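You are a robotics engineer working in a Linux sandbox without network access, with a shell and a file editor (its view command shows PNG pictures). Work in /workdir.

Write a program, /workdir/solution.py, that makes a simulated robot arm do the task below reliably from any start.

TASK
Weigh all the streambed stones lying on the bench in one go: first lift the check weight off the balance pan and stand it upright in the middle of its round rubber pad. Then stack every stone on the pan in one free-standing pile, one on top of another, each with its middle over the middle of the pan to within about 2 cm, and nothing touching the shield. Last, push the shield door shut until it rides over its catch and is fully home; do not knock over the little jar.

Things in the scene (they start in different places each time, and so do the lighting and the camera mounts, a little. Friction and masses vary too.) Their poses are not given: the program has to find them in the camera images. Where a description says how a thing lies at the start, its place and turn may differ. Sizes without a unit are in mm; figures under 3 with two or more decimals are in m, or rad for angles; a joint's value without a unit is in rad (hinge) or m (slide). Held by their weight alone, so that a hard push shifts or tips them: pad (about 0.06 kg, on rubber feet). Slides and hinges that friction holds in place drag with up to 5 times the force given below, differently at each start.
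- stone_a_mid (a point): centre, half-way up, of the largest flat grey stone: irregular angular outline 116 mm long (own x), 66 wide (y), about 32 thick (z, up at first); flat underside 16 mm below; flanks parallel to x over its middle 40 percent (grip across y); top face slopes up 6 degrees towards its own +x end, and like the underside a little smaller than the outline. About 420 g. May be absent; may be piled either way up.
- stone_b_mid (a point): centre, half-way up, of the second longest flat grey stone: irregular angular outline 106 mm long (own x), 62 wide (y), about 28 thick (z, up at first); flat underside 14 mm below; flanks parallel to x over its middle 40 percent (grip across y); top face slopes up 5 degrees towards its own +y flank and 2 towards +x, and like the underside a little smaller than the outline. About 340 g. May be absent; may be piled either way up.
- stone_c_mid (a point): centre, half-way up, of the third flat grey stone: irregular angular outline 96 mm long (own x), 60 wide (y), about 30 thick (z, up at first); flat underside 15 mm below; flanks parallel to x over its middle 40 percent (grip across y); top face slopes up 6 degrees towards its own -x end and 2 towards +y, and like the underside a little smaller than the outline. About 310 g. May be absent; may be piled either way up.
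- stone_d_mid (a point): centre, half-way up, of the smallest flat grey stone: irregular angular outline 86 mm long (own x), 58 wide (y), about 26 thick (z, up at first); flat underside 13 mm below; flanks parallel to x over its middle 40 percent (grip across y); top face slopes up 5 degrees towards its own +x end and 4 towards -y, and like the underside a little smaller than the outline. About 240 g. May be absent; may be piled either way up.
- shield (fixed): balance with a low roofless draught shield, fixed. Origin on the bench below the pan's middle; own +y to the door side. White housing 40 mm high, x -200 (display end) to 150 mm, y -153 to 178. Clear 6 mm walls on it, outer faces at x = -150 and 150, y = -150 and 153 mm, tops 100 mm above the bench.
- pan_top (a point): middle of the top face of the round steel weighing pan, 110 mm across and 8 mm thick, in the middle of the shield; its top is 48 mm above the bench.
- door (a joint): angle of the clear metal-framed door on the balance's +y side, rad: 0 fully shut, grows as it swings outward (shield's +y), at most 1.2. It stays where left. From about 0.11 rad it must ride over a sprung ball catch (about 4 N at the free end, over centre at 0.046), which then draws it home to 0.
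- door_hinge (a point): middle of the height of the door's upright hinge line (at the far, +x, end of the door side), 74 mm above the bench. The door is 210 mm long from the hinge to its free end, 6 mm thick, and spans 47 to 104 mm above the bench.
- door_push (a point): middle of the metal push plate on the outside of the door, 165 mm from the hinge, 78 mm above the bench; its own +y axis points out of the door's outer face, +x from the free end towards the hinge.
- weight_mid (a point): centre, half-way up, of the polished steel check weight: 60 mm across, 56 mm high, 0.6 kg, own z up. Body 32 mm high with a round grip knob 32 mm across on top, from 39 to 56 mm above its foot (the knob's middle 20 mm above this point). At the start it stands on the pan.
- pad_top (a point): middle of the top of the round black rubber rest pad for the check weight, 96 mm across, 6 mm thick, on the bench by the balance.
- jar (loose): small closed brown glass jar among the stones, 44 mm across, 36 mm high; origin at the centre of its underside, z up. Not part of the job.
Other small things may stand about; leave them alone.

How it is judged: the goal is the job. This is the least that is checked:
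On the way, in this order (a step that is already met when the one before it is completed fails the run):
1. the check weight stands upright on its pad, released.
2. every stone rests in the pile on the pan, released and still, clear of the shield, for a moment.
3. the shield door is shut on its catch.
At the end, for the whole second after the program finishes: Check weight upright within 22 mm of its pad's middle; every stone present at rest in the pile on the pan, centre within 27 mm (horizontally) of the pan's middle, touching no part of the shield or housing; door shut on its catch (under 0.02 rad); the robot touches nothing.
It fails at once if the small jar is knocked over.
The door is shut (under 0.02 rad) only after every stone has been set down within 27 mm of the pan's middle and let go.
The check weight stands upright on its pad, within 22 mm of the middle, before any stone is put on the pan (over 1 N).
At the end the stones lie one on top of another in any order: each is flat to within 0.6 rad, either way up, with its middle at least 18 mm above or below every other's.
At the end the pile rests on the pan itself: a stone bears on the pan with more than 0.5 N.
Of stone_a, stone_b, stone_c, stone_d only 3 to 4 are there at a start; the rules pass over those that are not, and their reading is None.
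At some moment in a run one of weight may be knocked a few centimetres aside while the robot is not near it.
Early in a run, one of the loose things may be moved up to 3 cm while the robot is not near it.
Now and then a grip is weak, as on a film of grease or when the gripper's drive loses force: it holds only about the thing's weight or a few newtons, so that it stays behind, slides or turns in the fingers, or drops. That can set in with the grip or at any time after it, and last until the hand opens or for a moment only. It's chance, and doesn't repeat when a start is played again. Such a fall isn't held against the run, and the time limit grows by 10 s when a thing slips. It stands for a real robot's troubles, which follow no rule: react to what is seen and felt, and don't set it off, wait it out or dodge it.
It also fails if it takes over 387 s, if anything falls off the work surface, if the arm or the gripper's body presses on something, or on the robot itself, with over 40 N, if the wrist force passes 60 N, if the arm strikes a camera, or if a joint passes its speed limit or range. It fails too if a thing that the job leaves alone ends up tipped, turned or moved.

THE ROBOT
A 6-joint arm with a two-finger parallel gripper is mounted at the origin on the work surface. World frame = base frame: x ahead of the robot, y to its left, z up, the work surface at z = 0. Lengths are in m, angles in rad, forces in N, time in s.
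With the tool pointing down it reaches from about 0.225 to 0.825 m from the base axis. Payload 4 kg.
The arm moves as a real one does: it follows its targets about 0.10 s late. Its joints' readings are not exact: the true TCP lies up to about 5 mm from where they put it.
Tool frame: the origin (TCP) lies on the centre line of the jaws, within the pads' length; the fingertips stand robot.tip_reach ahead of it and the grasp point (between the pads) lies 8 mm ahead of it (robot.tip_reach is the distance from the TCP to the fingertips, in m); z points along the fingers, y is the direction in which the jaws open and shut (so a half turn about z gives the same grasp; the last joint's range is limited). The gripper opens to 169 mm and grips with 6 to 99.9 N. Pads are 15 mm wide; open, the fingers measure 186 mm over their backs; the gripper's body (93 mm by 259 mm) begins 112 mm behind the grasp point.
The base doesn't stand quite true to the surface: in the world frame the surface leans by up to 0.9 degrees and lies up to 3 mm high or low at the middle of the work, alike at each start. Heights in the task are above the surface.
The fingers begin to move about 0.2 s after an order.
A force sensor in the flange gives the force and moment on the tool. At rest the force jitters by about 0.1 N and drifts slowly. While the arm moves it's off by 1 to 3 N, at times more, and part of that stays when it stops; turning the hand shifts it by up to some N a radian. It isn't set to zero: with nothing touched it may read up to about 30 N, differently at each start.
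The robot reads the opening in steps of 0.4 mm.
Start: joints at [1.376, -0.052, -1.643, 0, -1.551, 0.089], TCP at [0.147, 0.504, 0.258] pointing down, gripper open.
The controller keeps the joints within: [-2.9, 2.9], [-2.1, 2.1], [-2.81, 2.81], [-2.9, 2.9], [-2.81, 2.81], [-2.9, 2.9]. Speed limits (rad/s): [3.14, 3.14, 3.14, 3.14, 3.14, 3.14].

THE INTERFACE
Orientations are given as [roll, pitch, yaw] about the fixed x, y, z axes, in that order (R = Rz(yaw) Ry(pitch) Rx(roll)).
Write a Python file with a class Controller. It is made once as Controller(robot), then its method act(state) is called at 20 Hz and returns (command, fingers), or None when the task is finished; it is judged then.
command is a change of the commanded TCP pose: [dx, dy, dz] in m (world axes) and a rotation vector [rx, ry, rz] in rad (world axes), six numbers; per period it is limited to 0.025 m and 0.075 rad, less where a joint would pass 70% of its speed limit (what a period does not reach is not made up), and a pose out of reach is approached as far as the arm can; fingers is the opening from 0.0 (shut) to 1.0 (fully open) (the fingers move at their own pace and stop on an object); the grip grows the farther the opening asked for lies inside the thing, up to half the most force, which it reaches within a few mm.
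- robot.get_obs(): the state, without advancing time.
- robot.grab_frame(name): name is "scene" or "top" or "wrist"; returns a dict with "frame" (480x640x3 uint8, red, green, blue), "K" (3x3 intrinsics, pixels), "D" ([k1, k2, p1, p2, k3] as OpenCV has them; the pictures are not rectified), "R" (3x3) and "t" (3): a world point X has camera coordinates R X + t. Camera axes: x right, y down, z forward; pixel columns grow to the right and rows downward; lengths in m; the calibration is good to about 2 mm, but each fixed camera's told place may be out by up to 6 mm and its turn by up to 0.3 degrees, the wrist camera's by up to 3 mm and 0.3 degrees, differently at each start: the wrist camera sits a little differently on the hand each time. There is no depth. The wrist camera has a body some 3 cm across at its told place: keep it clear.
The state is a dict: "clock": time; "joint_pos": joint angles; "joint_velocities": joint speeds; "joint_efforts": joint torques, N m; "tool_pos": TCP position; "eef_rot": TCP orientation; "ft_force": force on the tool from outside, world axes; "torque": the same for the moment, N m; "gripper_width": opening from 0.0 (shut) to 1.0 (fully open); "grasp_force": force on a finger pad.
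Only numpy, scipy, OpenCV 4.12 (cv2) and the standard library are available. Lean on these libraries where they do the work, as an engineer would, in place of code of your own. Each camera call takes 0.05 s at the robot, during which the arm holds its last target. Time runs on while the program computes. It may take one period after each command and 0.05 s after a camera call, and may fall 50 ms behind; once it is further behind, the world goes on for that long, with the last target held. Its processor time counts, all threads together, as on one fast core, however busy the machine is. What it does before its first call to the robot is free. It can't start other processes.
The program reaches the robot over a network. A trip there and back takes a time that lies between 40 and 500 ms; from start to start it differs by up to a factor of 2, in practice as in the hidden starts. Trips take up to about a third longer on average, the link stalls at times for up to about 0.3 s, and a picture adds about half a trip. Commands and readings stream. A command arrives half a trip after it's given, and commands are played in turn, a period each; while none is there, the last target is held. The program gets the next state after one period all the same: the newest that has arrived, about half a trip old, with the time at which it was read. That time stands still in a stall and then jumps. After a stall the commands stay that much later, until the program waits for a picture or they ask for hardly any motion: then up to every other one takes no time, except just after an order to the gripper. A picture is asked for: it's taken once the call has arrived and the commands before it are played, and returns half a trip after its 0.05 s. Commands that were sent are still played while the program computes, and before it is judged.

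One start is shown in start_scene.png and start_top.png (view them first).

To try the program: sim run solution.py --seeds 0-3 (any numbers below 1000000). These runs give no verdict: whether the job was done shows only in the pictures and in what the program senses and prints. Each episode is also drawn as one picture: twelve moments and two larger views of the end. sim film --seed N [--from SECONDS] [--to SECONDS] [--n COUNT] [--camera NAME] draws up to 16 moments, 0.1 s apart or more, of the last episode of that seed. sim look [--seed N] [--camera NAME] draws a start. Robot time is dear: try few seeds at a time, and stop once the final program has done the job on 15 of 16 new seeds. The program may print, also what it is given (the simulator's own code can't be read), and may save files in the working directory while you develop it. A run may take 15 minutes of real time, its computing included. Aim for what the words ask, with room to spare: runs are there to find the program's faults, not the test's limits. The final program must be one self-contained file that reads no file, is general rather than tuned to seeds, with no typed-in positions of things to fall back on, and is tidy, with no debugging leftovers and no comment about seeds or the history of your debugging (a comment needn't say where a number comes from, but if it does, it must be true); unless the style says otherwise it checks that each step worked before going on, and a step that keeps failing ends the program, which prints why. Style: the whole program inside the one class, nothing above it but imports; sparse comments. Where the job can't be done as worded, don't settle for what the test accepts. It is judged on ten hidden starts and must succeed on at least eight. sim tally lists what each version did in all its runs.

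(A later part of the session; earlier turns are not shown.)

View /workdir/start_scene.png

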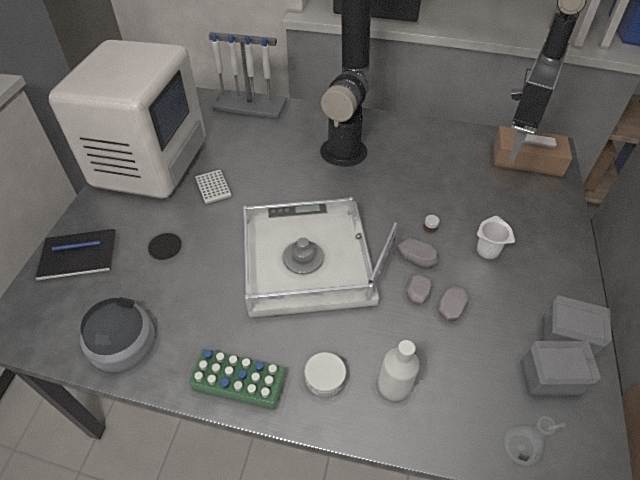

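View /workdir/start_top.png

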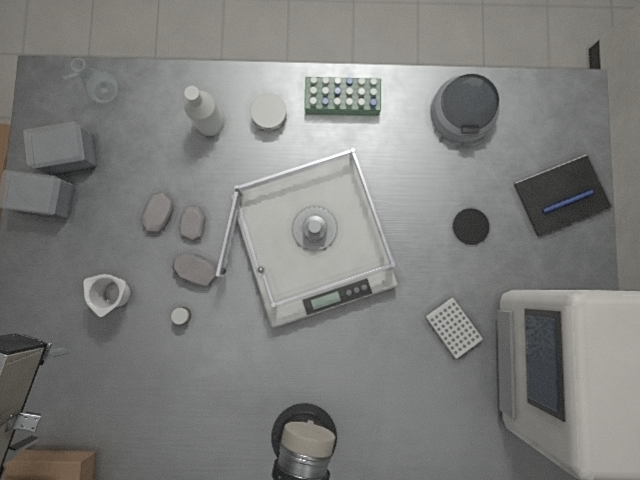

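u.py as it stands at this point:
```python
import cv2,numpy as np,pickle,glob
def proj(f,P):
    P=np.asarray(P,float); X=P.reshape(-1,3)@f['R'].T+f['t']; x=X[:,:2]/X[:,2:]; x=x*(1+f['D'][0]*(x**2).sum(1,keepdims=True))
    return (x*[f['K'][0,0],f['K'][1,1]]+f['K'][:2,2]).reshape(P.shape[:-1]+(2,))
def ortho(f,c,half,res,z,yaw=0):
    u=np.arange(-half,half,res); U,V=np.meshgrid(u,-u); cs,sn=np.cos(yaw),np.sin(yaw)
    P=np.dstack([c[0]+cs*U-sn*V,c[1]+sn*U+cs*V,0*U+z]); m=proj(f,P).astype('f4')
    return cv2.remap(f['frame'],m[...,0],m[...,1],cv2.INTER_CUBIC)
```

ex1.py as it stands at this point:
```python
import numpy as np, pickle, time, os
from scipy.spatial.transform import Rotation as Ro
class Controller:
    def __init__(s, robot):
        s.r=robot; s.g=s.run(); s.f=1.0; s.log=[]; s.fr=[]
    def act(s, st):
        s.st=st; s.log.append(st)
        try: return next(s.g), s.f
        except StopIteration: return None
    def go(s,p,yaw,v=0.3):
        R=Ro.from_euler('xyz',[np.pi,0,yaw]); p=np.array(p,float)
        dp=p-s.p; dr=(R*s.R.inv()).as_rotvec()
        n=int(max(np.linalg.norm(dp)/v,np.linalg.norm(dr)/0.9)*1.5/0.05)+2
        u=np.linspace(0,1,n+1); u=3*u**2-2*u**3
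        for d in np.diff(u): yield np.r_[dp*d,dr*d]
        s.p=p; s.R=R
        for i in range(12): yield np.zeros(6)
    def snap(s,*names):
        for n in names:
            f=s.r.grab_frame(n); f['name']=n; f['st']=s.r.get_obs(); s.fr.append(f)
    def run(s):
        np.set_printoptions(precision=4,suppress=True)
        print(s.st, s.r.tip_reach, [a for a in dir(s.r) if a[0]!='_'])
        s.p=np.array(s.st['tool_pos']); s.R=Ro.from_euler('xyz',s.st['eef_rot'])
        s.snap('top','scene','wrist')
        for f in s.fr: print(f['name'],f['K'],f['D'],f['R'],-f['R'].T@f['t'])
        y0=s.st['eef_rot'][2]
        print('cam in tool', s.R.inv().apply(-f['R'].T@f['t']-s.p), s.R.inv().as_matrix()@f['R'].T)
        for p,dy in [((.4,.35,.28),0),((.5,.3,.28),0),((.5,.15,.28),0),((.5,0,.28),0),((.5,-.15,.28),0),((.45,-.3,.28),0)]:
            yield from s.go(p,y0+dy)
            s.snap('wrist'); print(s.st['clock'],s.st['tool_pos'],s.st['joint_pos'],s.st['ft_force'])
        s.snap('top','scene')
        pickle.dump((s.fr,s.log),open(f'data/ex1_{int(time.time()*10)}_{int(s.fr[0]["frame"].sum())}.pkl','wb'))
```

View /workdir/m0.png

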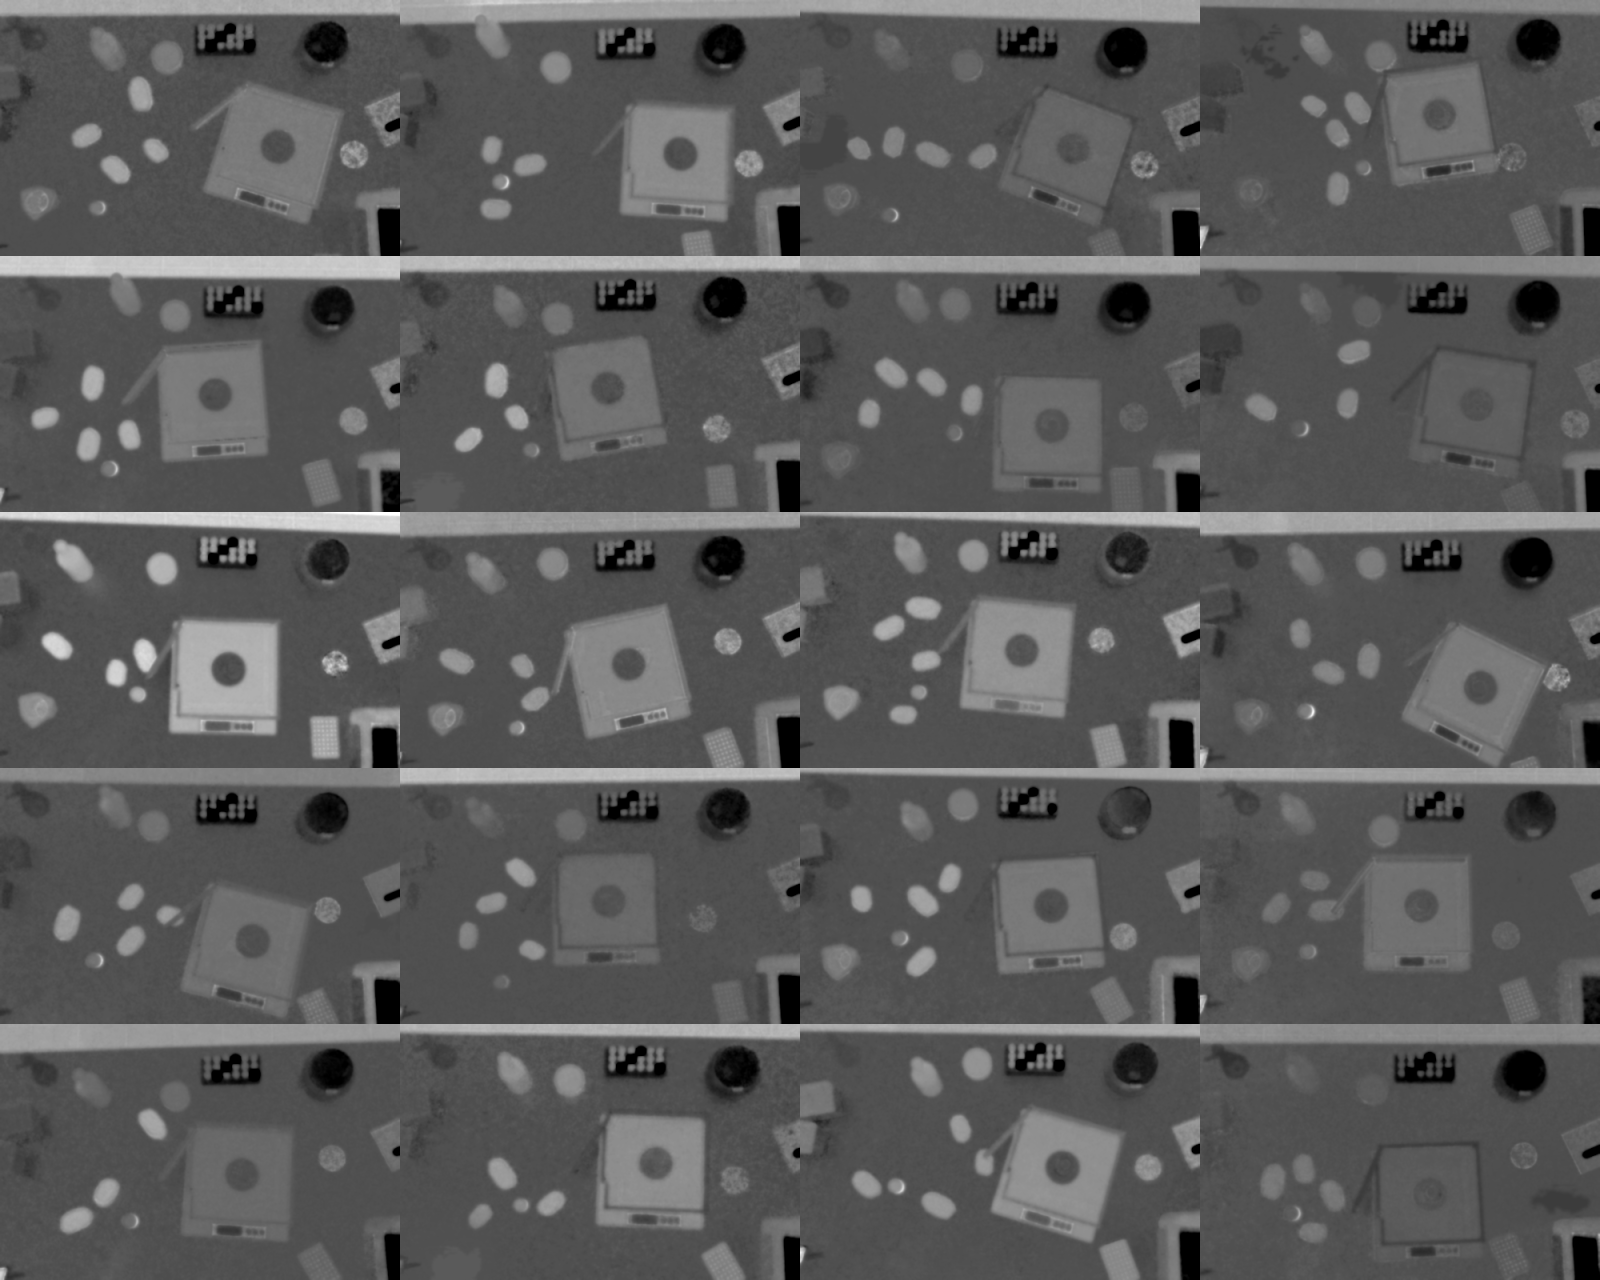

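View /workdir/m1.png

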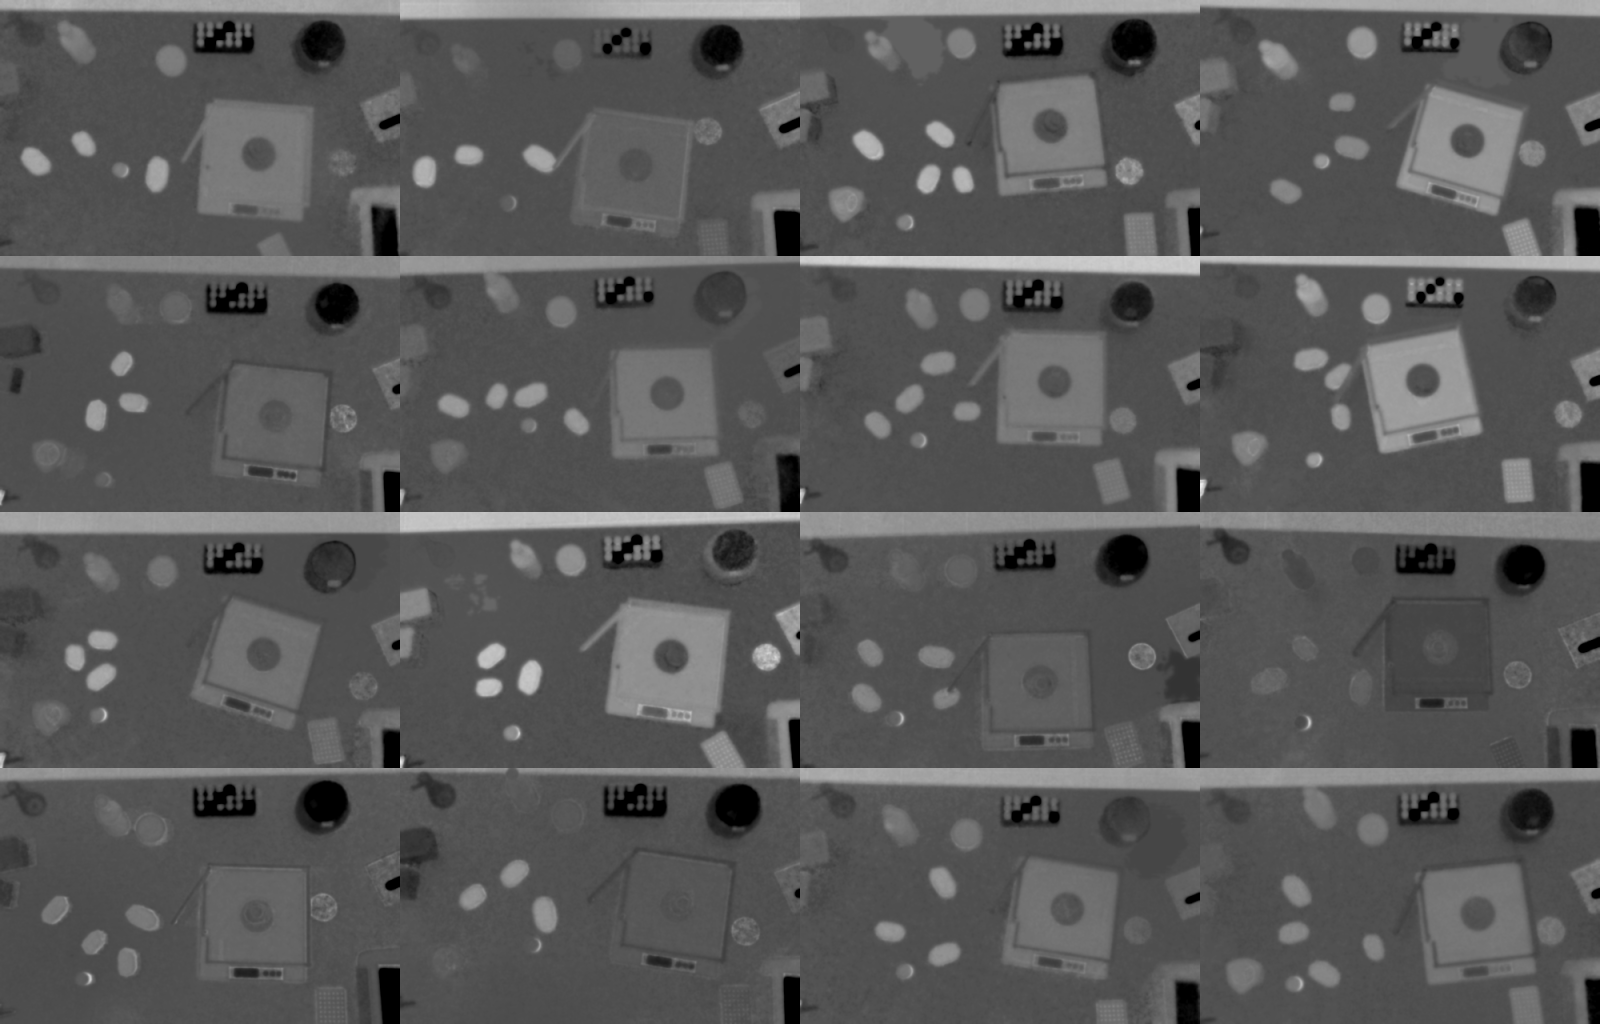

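```bash
cd /workdir; cat >> u.py <<'E'
def back(f,uv,z):
    x=cv2.undistortPoints(np.array(uv,float).reshape(-1,1,2),f['K'],f['D']).reshape(-1,2)
    d=np.c_[x,np.ones(len(x))]@f['R']; c=-f['R'].T@f['t']
    return c+d*((z-c[2])/d[:,2])[:,None]
def tri(fs,uvs):
    A=np.zeros((3,3));b=np.zeros(3)
    for f,uv in zip(fs,uvs):
        c=-f['R'].T@f['t']; d=back(f,uv,0)[0]-c; d/=np.linalg.norm(d); M=np.eye(3)-np.outer(d,d); A+=M;b+=M@c
    return np.linalg.solve(A,b)
E
python3 -c "
from u import *
np.set_printoptions(precision=3,suppress=True)
G=sorted(glob.glob('data/ex1*'))
b,log=pickle.load(open(G[1],'rb'))
print(back(b[0],[(235,167),(168,218),(204,261),(255,238),(181,308),(408,232),(502,243)],.03))
print('bottle',tri([b[0],b[1]],[(181,92),(413,362)]))
print('petri',tri([b[0],b[1]],[(268,120),(322,362)]))
print('beaker',tri([b[0],b[1]],[(106,301),(498,230)]))
print('centr',tri([b[0],b[1]],[(468,98),(112,312)]))
print('machine',tri([b[0],b[1]],[(570,290),(150,108)]), back(b[0],[(506,295),(512,415)],.05))
print([round(l['clock'],2) for l in log[:60]])
print(np.array([np.r_[l['ft_force'],l['torque']] for l in log[40:75]]))
"
```

```text
[[ 0.691  0.196  0.03 ]
 [ 0.558  0.363  0.03 ]
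 [ 0.448  0.268  0.03 ]
 [ 0.505  0.142  0.03 ]
 [ 0.332  0.321  0.03 ]
 [ 0.518 -0.245  0.03 ]
 [ 0.488 -0.481  0.03 ]]
bottle [0.816 0.293 0.196]
petri [0.805 0.11  0.061]
beaker [0.349 0.474 0.106]
centr [ 0.838 -0.387  0.111]
machine [ 0.356 -0.479  0.319] [[ 0.358 -0.474  0.05 ]
 [ 0.079 -0.469  0.05 ]]
[0.0, 1.07, 1.12, 1.18, 1.23, 1.27, 1.33, 1.37, 1.43, 1.48, 1.51, 1.57, 1.62, 1.66, 1.73, 1.77, 1.82, 1.88, 1.92, 1.98, 2.03, 2.08, 2.12, 2.17, 2.23, 2.26, 2.33, 2.38, 2.43, 2.48, 2.53, 2.58, 2.62, 2.68, 2.73, 2.78, 2.83, 2.88, 2.91, 2.98, 3.03, 3.08, 3.12, 3.16, 3.62, 3.67, 3.73, 3.77, 3.83, 3.87, 3.92, 3.98, 4.03, 4.08, 4.12, 4.17, 4.22, 4.28, 4.33, 4.37]
[[  4.599   8.293 -14.076   0.197  -0.258  -0.09 ]
 [  4.674   8.565 -14.      0.228  -0.251  -0.09 ]
 [  4.681   8.673 -14.177   0.202  -0.241  -0.084]
 [  4.544   8.311 -14.34    0.188  -0.26   -0.083]
 [  3.971   8.24  -13.929   0.199  -0.255  -0.095]
 [  4.016   8.503 -14.      0.204  -0.225  -0.087]
 [  3.787   8.191 -14.021   0.209  -0.225  -0.08 ]
 [  4.045   8.276 -14.012   0.213  -0.227  -0.086]
 [  3.854   8.151 -14.051   0.204  -0.226  -0.089]
 [  3.766   8.273 -14.196   0.209  -0.226  -0.111]
 [  0.581  11.651 -14.263   0.491   0.067  -0.082]
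 [  2.53    8.763 -13.942   0.248  -0.085  -0.074]
 [  2.39    9.865 -13.762   0.287  -0.104  -0.095]
 [  3.285   8.404 -13.335   0.252  -0.133  -0.098]
 [  3.913   7.761 -13.752   0.222  -0.18   -0.079]
 [  3.342   7.939 -13.888   0.246  -0.195  -0.085]
 [  6.495   5.19  -13.264  -0.034  -0.443  -0.1  ]
 [  3.779   8.866 -13.265   0.251  -0.197  -0.092]
 [  2.948   8.687 -13.774   0.216  -0.199  -0.071]
 [  4.781   7.841 -13.9     0.128  -0.376  -0.102]
 [  5.458   7.817 -13.638   0.136  -0.398  -0.102]
 [  5.945   8.103 -13.982   0.115  -0.398  -0.082]
 [  5.224   7.499 -13.859   0.148  -0.364  -0.067]
 [  4.907   8.122 -13.692   0.158  -0.302  -0.097]
 [  4.323   8.338 -13.768   0.179  -0.254  -0.097]
 [  3.509   8.291 -14.096   0.216  -0.199  -0.082]
 [  3.735   8.489 -13.652   0.2    -0.217  -0.089]
 [  3.589   8.281 -13.932   0.198  -0.221  -0.084]
 [  3.532   8.493 -13.968   0.212  -0.211  -0.087]
 [  3.615   8.293 -13.824   0.207  -0.208  -0.092]
 [  3.739   8.349 -13.962   0.188  -0.225  -0.079]
 [  3.559   8.421 -13.654   0.207  -0.207  -0.092]
 [  3.63    8.413 -14.012   0.2    -0.221  -0.073]
 [  3.546   8.336 -13.865   0.194  -0.218  -0.09 ]
 [  3.605   8.131 -13.836   0.201  -0.238  -0.097]]
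```

```bash
cd /workdir; python3 - <<'E'
s=open('ex1.py').read()
s=s[:s.index('    def run(s):')]+'''    def camat(s,x,y,z,yaw):
        R=Ro.from_euler('xyz',[np.pi,0,yaw]); o=R.apply([.0817,-.0044,0])
        yield from s.go((x-o[0],y-o[1],z),yaw); s.snap('wrist')
    def run(s):
        np.set_printoptions(precision=4,suppress=True)
        s.p=np.array(s.st['tool_pos']); s.R=Ro.from_euler('xyz',s.st['eef_rot'])
        s.snap('top','scene')
        yield from s.go((.4,.3,.25),1.28)
        for x,y,yaw in [(.691,.196,1.57),(.558,.363,1.0),(.448,.268,1.0),(.505,.142,1.0)]:
            for dx,dy in [(0,0),(-.1,0),(0,.05),(0,-.09)]+([(.08,0)] if x<.6 else []):
                yield from s.camat(x+dx,y+dy,.11,yaw)
        yield from s.go((.5,.1,.2),0)
        yield from s.camat(.518,-.245,.2,0)
        yield from s.camat(.518,-.245,.15,0)
        yield from s.camat(.518,-.245,.15,1.57)
        yield from s.camat(.518,-.245,.15,2.5)
        yield from s.camat(.518,-.1,.2,1.57)
        s.f=0.0
        for x,y in [(.35,.1),(.65,.05),(.48,.47)]:
            yield from s.go((x,y,.2),0.5)
            s.snap('wrist')
            yield from s.go((x,y,.032),0.5)
            for i in range(6): yield np.zeros(6)
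            f0=s.st['ft_force'].copy()
            for k in range(25):
                yield np.array([0,0,-.001,0,0,0]); s.p[2]-=.001
                for i in range(11): yield np.zeros(6)
                d=s.st['ft_force']-f0
                if d[2]>.7: print(s.p,s.st['tool_pos'],d)
                if d[2]>12: break
            yield from s.go((x,y,.2),0.5)
        pickle.dump((s.fr,s.log),open('data/ex2.pkl','wb'))
'''
open('ex2.py','w').write(s)
E
sim run ex2.py --seeds 0
```

```text
seed 0: ran (113.97 s, 0.05 s of it while the program computed)
  peaks (forces smoothed over 0.04 s; joint_speed as a share of its limit): {'wrist_N': 15.77, 'joint_speed': 0.45}
  printed:
    [0.35  0.1   0.012] [0.3507 0.1008 0.0148] [-0.4522  0.0739  2.1505]
    [0.35  0.1   0.011] [0.3508 0.1008 0.0148] [-3.0428 -0.3855 13.8706]
    [0.65  0.05  0.023] [0.6507 0.0508 0.0256] [ 0.4534 -0.0337  0.7283]
    [0.65  0.05  0.022] [0.6507 0.0508 0.0246] [0.5592 0.0371 0.7258]
    [0.65  0.05  0.013] [0.6508 0.0507 0.0163] [-0.0217 -0.3823  4.564 ]
    [0.65  0.05  0.012] [0.6508 0.0508 0.0163] [-2.3646 -0.0857  9.9051]
    [0.65  0.05  0.011] [0.6508 0.0508 0.0163] [-3.9148 -0.3441 14.0939]
    [0.48  0.47  0.011] [0.4807 0.4708 0.0135] [-0.1168  0.2013  0.9059]
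    [0.48 0.47 0.01] [0.4808 0.4708 0.0128] [-0.1943  0.1269  2.3977]
    [0.48  0.47  0.009] [0.4808 0.4708 0.0128] [-1.6996 -1.0929  7.4603]
    [0.48  0.47  0.008] [0.4808 0.4709 0.0128] [-2.7022 -2.2637 11.3062]
    [0.48  0.47  0.007] [0.4808 0.4708 0.0127] [-3.8205 -3.047  15.4217]
seed 0 drawn, picture: /workdir/pics/film_3_0.png
1 run
```

```bash
cd /workdir; python3 -c "
from u import *
fr,log=pickle.load(open('data/ex2.pkl','rb'))
C=[(.691,.196),(.558,.363),(.448,.268),(.505,.142)]; I=[range(2,6),range(6,11),range(11,16),range(16,21)]
rows=[]
for c,ii in zip(C,I):
  r=[ortho(fr[i],c,.075,.0004,.02)[:375,:375,::-1] for i in ii]
  if len(r)<5: r.append(r[0]*0)
  rows.append(np.hstack(r))
cv2.imwrite('m0.png',cv2.convertScaleAbs(np.vstack(rows),alpha=1.8,beta=-60))
im=[f['frame'][...,::-1] for f in fr[21:27]]
cv2.imwrite('m1.png',np.vstack([np.hstack(im[i:i+2]) for i in (0,2,4)]))
"
```

View /workdir/m0.png

View /workdir/m1.png

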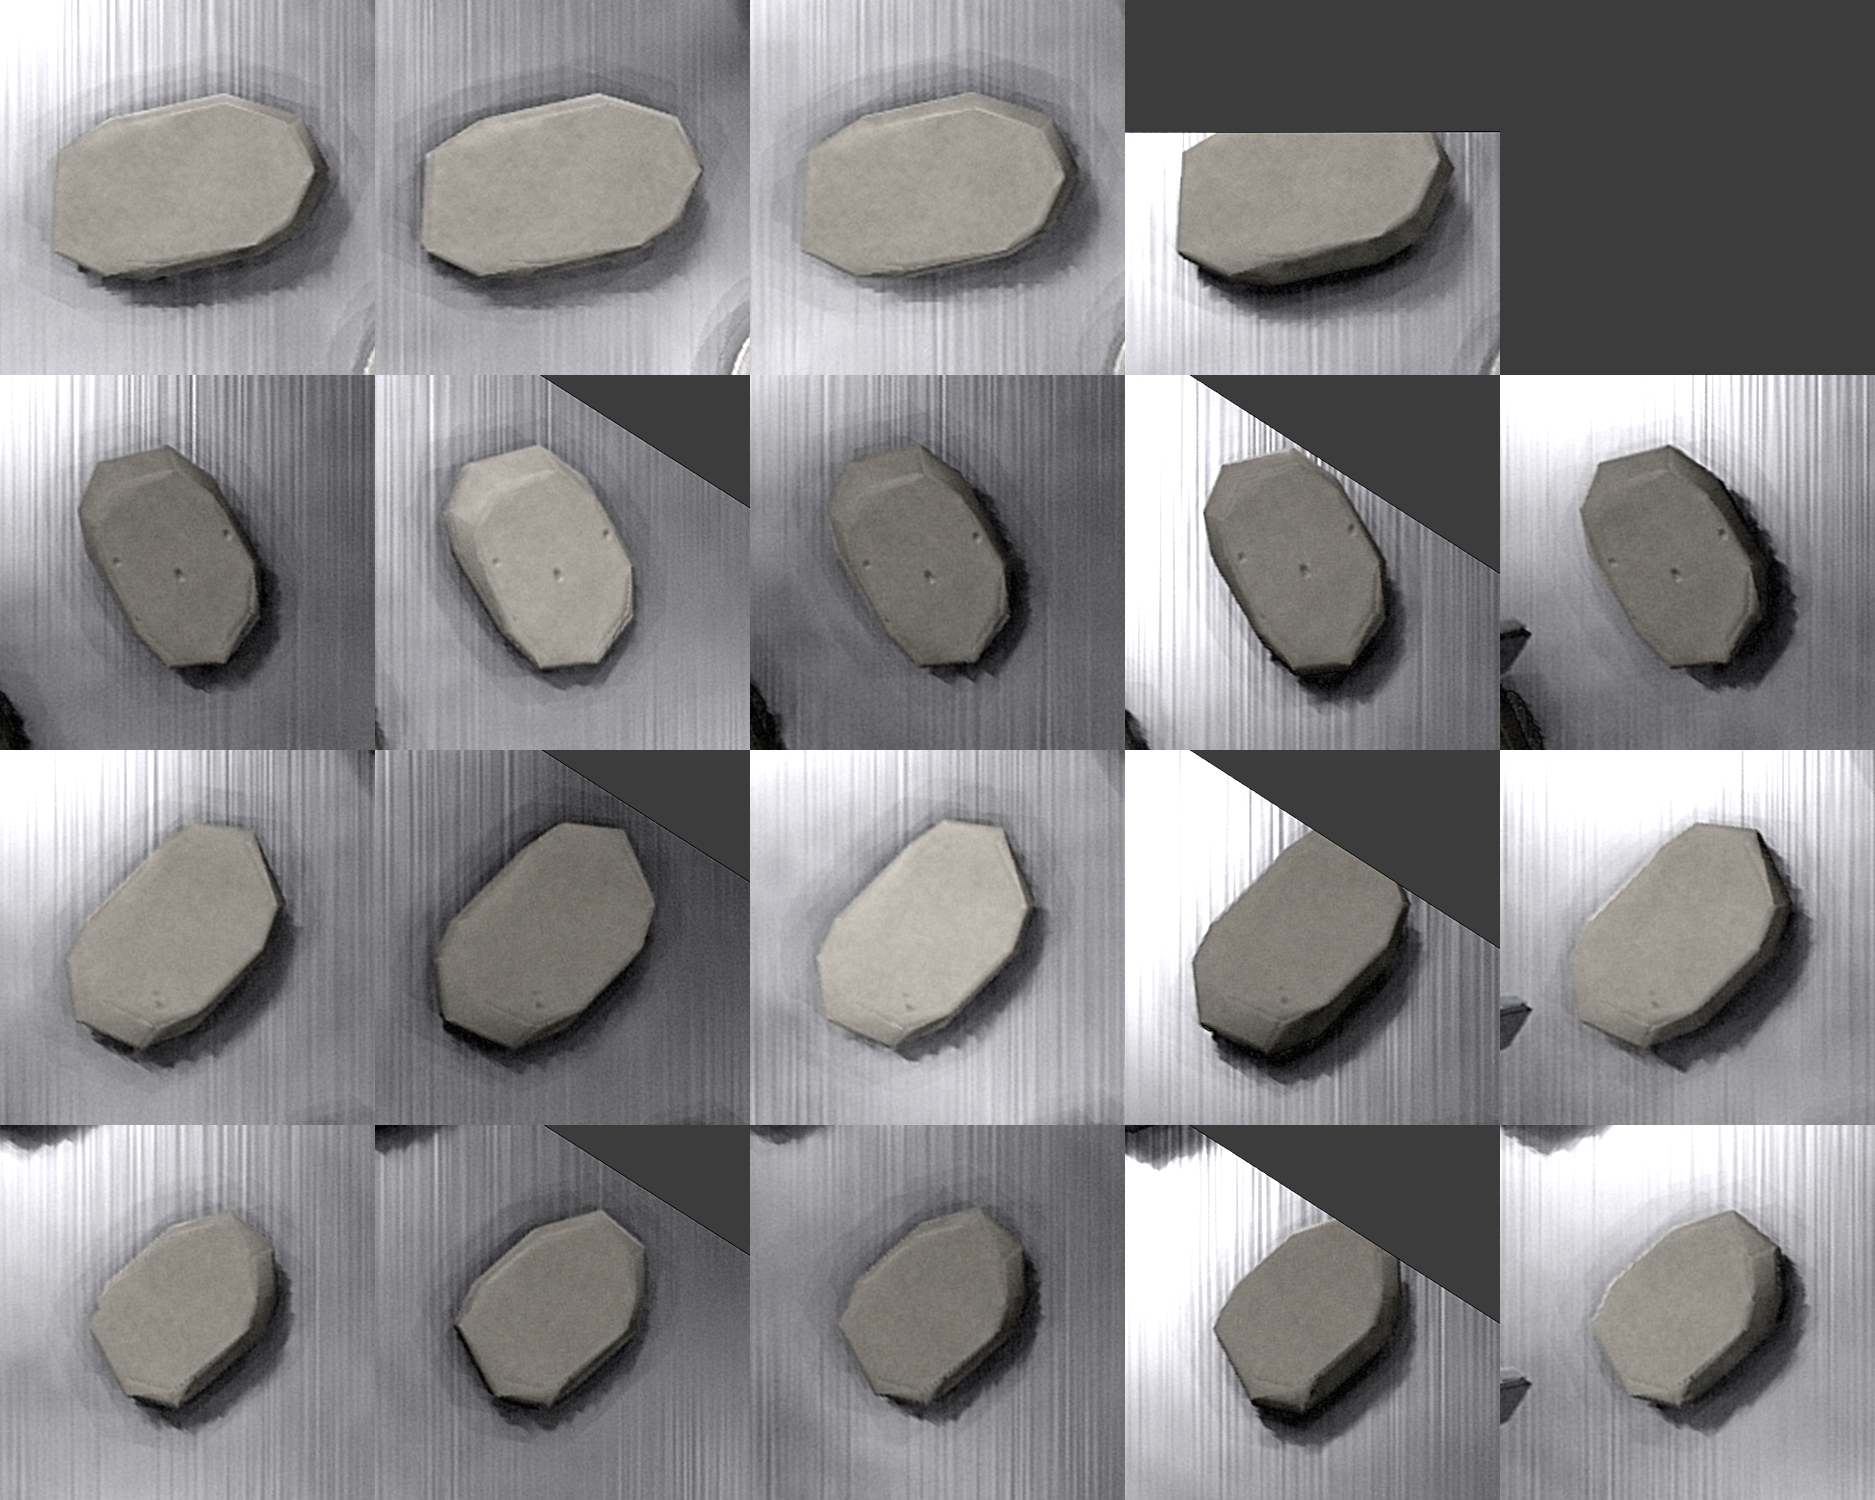

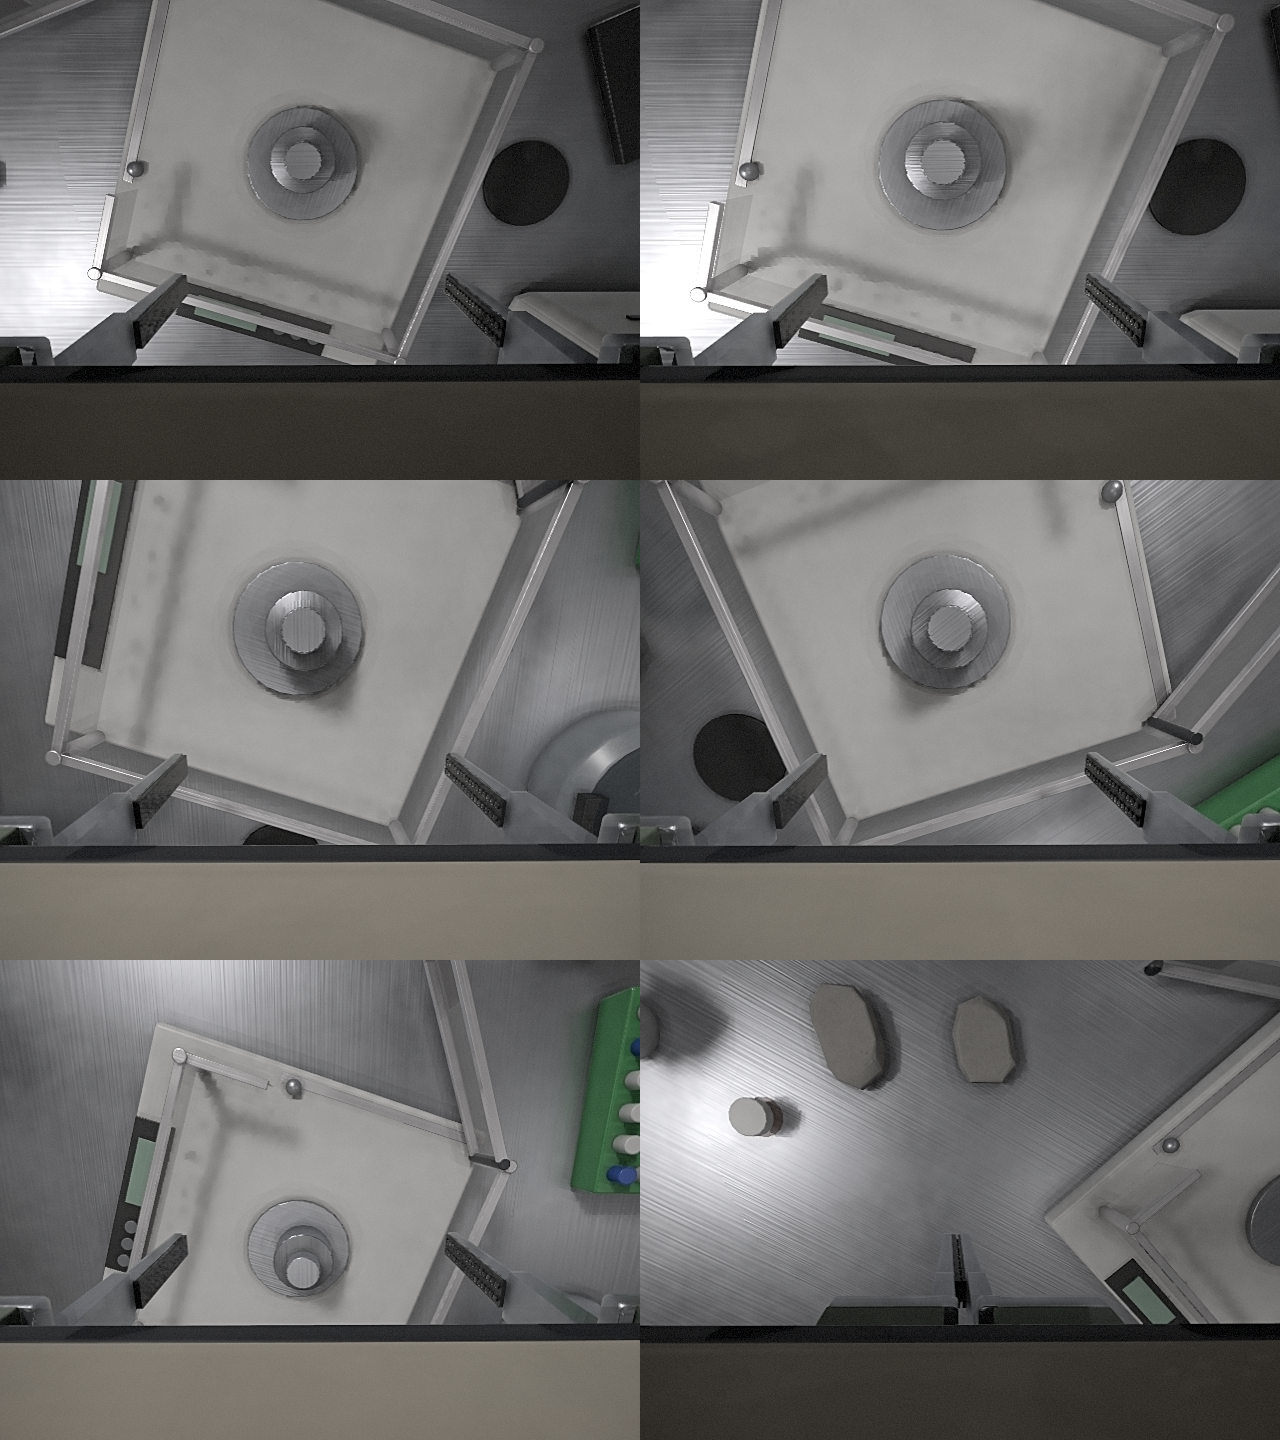

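```bash
cd /workdir; cat > learn.py <<'E'
from u import *
from scipy.optimize import least_squares
from scipy.spatial.transform import Rotation as Ro
np.set_printoptions(precision=1,suppress=True,linewidth=150)
fr,log=pickle.load(open('data/ex2.pkl','rb'))
fr1=pickle.load(open(sorted(glob.glob('data/ex1*'))[1],'rb'))[0]
C=[(.691,.196),(.558,.363),(.448,.268),(.505,.142)]
px=[[(328,168),(302,116),(225,94),(112,119),(58,153),(51,251),(105,279),(160,277),(270,246),(310,210)],
    [(168,446),(98,463),(79,513),(88,560),(135,636),(172,666),(225,662),(258,618),(259,568),(210,482)],
    [(252,830),(195,822),(160,842),(88,917),(66,965),(78,1018),(140,1048),(190,1022),(266,948),(285,905)],
    [(233,1208),(162,1222),(105,1282),(90,1328),(130,1397),(180,1406),(258,1340),(275,1300),(273,1250)]]
dims=[(116,66,32,6,0),(96,60,30,-6,2),(106,62,28,2,5),(86,58,26,5,-4)]
def contour(f,c):
    p=proj(f,[c[0],c[1],.015]); 
    if not(40<p[0]<600 and 35<p[1]<310): return
    l=np.log(cv2.GaussianBlur(f['frame'].astype('f4')+3,(0,0),.8)); ch=l[...,0]-l[...,2]
    i=ch[int(p[1])-5:int(p[1])+5,int(p[0])-5:int(p[0])+5].mean(); o=np.median(ch[:270])
    m=cv2.morphologyEx((ch>(i+o)/2).astype('u1'),cv2.MORPH_OPEN,np.ones((3,3)))
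    for k in cv2.findContours(m,0,1)[0]:
        if cv2.pointPolygonTest(k,tuple(p),False)>0:
            k=k[:,0].astype(float)
            if k[:,1].min()<2 or k[:,1].max()>355 or len(k)>650 or cv2.contourArea(k.astype('f4'))<.95*cv2.contourArea(cv2.convexHull(k.astype('f4'))): return
            return k[::3]
def verts(x,n,d,sg):
    o=x[:2*n].reshape(n,2); sx,sy,ox,oy,zm,sb=x[2*n:2*n+6]
    t=o*[sx,sy]+[ox,oy]; zt=d[2]/2+sg*(t@np.tan(np.radians(d[3:])))
    return np.vstack([np.c_[o,np.full(n,zm)],np.c_[t,zt],np.c_[o*sb,np.full(n,-d[2]/2)]])
def sd(h,q):
    e=np.roll(h,-1,0)-h; nn=np.c_[e[:,1],-e[:,0]]; nn/=np.linalg.norm(nn,axis=1)[:,None]+1e-9
    return (q@nn.T-(h*nn).sum(1)).max(1)
out=[]
for s,(c,p,d) in enumerate(zip(C,px,dims)):
    p=np.array(p,float)-[0,375*s]; w=np.c_[p[:,0]*.4-75,75-p[:,1]*.4]; n=len(w)
    e=np.roll(w,-1,0)-w
    fl={0:(2,3),1:(8,9),2:(2,3),3:(5,6)}[s]; v=w[fl[0]]-w[fl[1]]; yaw=np.arctan2(v[1],v[0])
    R=Ro.from_euler('z',yaw).as_matrix(); o=w@R[:2,:2]; mid=(o.max(0)+o.min(0))/2; o-=mid; c=np.array(c)+R[:2,:2]@mid/1000
    obs=[(f,contour(f,c)) for f in fr[2:21]+fr[26:]+fr1[3:7]]; obs=[a for a in obs if a[1] is not None]
    best=[]
    for sg in (1,-1):
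        def res(x):
            V=verts(x,n,d,sg)/1000@R.T+[c[0],c[1],d[2]/2000-.004]
            r=[]
            for j,(f,q) in enumerate(obs):
                P=proj(f,V)+x[2*n+6+2*j:2*n+8+2*j]; h=P[cv2.convexHull(P.astype('f4'),returnPoints=False)[:,0]]
                r.append(sd(h,q)+.5)
            return np.concatenate(r+[x[2*n+6:]*.5,(x[:2*n]-o.ravel())*.15])
        x0=np.r_[o.ravel(),.88,.88,0,0,0,.88,np.zeros(2*len(obs))]
        r=least_squares(res,x0,loss='soft_l1',f_scale=.5,max_nfev=40,x_scale='jac'); best.append((r.cost,sg,r.x))
        print(s,sg,len(obs),round(r.cost,1),np.std(r.fun).round(2),np.round(r.x[2*n:2*n+6],2).tolist())
    _,sg,x=min(best,key=lambda a:a[0]); o=x[:2*n].reshape(n,2)*sg; print(np.ptp(o,axis=0),(o.max(0)+o.min(0))/2); print(o.round(1).tolist())
E
time python3 learn.py
python3 -c "
from u import *
fr,log=pickle.load(open('data/ex2.pkl','rb'))
for i in (21,22,23,24): print(back(fr[i],[[(302,162)],[(303,165)],[(297,150)],[(306,141)]][i-21],.044))
o=[ortho(fr[25],(.515,-.243),.36,.0008,z,-.3)[:750,150:750,::-1] for z in (.036,.097)]
o2=[ortho(fr[i],(.515,-.243),.24,.0008,z,-.3)[...,::-1] for i,z in ((23,.036),(24,.097))]
cv2.imwrite('m0.png',np.vstack([np.hstack(o),np.hstack(o2)]))"
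```

View /workdir/m0.png

```text
0 1 10 240.1 1.89 [0.87, 0.88, -0.39, 0.31, 0.49, 0.84]
0 -1 10 255.8 1.88 [0.72, 0.82, 12.82, -0.45, -3.63, 0.91]
[117.8  68.3] [-1.3  0.3]
[[57.6, -5.0], [52.3, 17.3], [23.3, 34.0], [-24.4, 34.4], [-48.8, 26.7], [-60.2, -13.0], [-42.2, -28.3], [-25.7, -33.9], [25.9, -33.1], [42.0, -26.5]]
1 1 8 62.7 0.51 [0.92, 0.92, 2.6, -0.3, 2.24, 0.47]
1 -1 8 65.2 0.53 [0.93, 0.93, -1.62, 0.36, 3.02, 0.88]
[97.9 60.6] [0.2 1.4]
[[-40.8, 21.4], [-48.7, -7.0], [-36.5, -23.0], [-20.7, -28.7], [19.4, -28.9], [39.3, -23.3], [49.2, -2.6], [37.0, 21.5], [18.3, 31.7], [-19.5, 30.8]]
2 1 13 145.4 0.79 [0.98, 0.96, -1.0, -1.19, 4.74, -0.26]
2 -1 13 154.4 0.81 [0.94, 0.92, 0.92, 0.54, 2.88, 0.75]
[104.1  63. ] [-0.5 -1.7]
[[51.6, 7.1], [37.5, 25.6], [22.1, 28.9], [-21.4, 29.8], [-37.5, 24.9], [-52.5, 6.1], [-43.4, -22.7], [-21.8, -32.5], [20.0, -33.2], [39.8, -23.4]]
3 1 17 156.3 0.7 [0.97, 0.99, -1.47, 0.47, 3.42, 0.81]
3 -1 17 160.7 0.68 [0.84, 0.87, 4.66, -1.27, 3.92, 0.89]
[85.4 57.7] [0.4 1.4]
[[-38.0, -17.9], [-15.5, -27.4], [17.4, -26.4], [35.8, -18.4], [43.1, 12.8], [30.8, 29.6], [-16.2, 30.3], [-30.8, 21.3], [-42.4, 5.5]]
[[ 0.51186103 -0.24062542  0.044     ]]
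[[ 0.51041269 -0.24160982  0.044     ]]
[[ 0.511102   -0.24027001  0.044     ]]
[[ 0.50970481 -0.23702672  0.044     ]]

real	0m6.816s
user	0m24.970s
sys	0m0.238s
```

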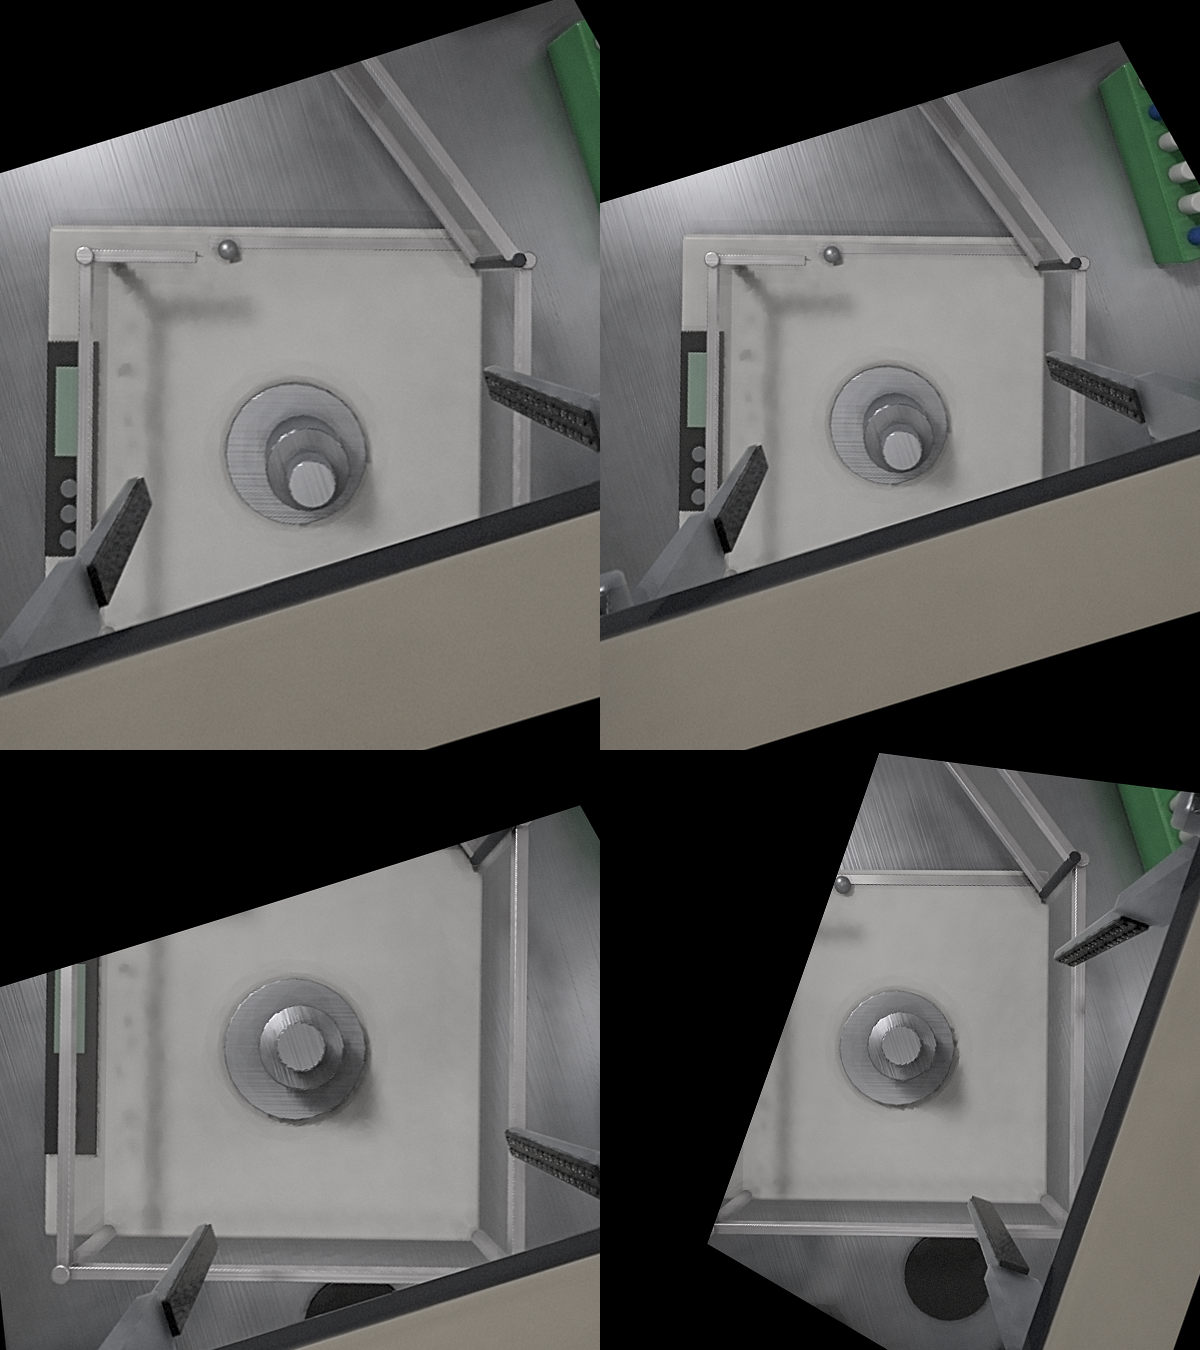

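```bash
cd /workdir; cat > learn2.py <<'E'
from u import *
from scipy.optimize import minimize
from scipy.spatial.transform import Rotation as Ro
exec(open('learn.py').read().split('def contour')[0])
I=[range(2,6),range(6,11),range(11,16),range(16,21)]
rows=[]
for s,(c,p,d) in enumerate(zip(C,px,dims)):
    p=np.array(p,float)-[0,375*s]; w=np.c_[p[:,0]*.4-75,75-p[:,1]*.4]
    fl={0:(2,3),1:(8,9),2:(2,3),3:(5,6)}[s]; v=w[fl[0]]-w[fl[1]]; yaw=np.arctan2(v[1],v[0])
    R=Ro.from_euler('z',yaw).as_matrix(); o=w@R[:2,:2]; mid=(o.max(0)+o.min(0))/2; o-=mid; c=np.array(c)+R[:2,:2]@mid/1000
    U,V=np.meshgrid(np.arange(-70,70,.5),np.arange(45,-45,-.5))
    m=np.zeros(U.shape,'u1'); cv2.fillPoly(m,[np.c_[(o[:,0]*.72+70)*2,(45-o[:,1]*.72)*2].astype('i4')],1); m=m>0
    def im(i,x):
        P=np.dstack([U,V,x[0]+U*np.tan(np.radians(x[1]))+V*np.tan(np.radians(x[2]))])/1000@R.T+[c[0],c[1],-.004]
        q=proj(fr[i],P).astype('f4'); return cv2.remap(np.log(fr[i]['frame'].astype('f4').mean(2)+1),q[...,0],q[...,1],cv2.INTER_LINEAR)
    ii=[i for k,i in enumerate(I[s]) if k!=3]
    def cost(x):
        A=[]
        for i in ii:
            g=im(i,x); g=(cv2.GaussianBlur(g,(0,0),1.5)-cv2.GaussianBlur(g,(0,0),4))[m]; g=np.clip(g-g.mean(),-.015,.015); A.append(g/np.linalg.norm(g))
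        A=np.array(A); return -((A@A.T).sum()-len(A))/(len(A)*(len(A)-1))
    for sg in (1,-1):
        r=min((minimize(cost,x0,method='Nelder-Mead',options=dict(initial_simplex=x0+np.r_[np.zeros((1,3)),np.eye(3)*2],xatol=.1,fatol=1e-3)) for x0 in [np.array([d[2]+dz,sg*d[3],sg*d[4]]) for dz in (-3,2)]),key=lambda r:r.fun)
        print(s,d,sg,r.x,round(r.fun,3))
E
OMP_NUM_THREADS=1 python3 learn2.py
```

```text
0 (116, 66, 32, 6, 0) 1 [33.3  5.5 -0.8] -0.796
0 (116, 66, 32, 6, 0) -1 [33.3  5.5 -0.9] -0.796
1 (96, 60, 30, -6, 2) 1 [29.4 -5.9  1.5] -0.727
1 (96, 60, 30, -6, 2) -1 [29.4 -6.   1.8] -0.727
2 (106, 62, 28, 2, 5) 1 [27.7 -2.  -5.7] -0.709
2 (106, 62, 28, 2, 5) -1 [27.7 -2.  -5.3] -0.709
3 (86, 58, 26, 5, -4) 1 [26.7 -4.3  4.7] -0.776
3 (86, 58, 26, 5, -4) -1 [26.7 -4.4  4.6] -0.776
```

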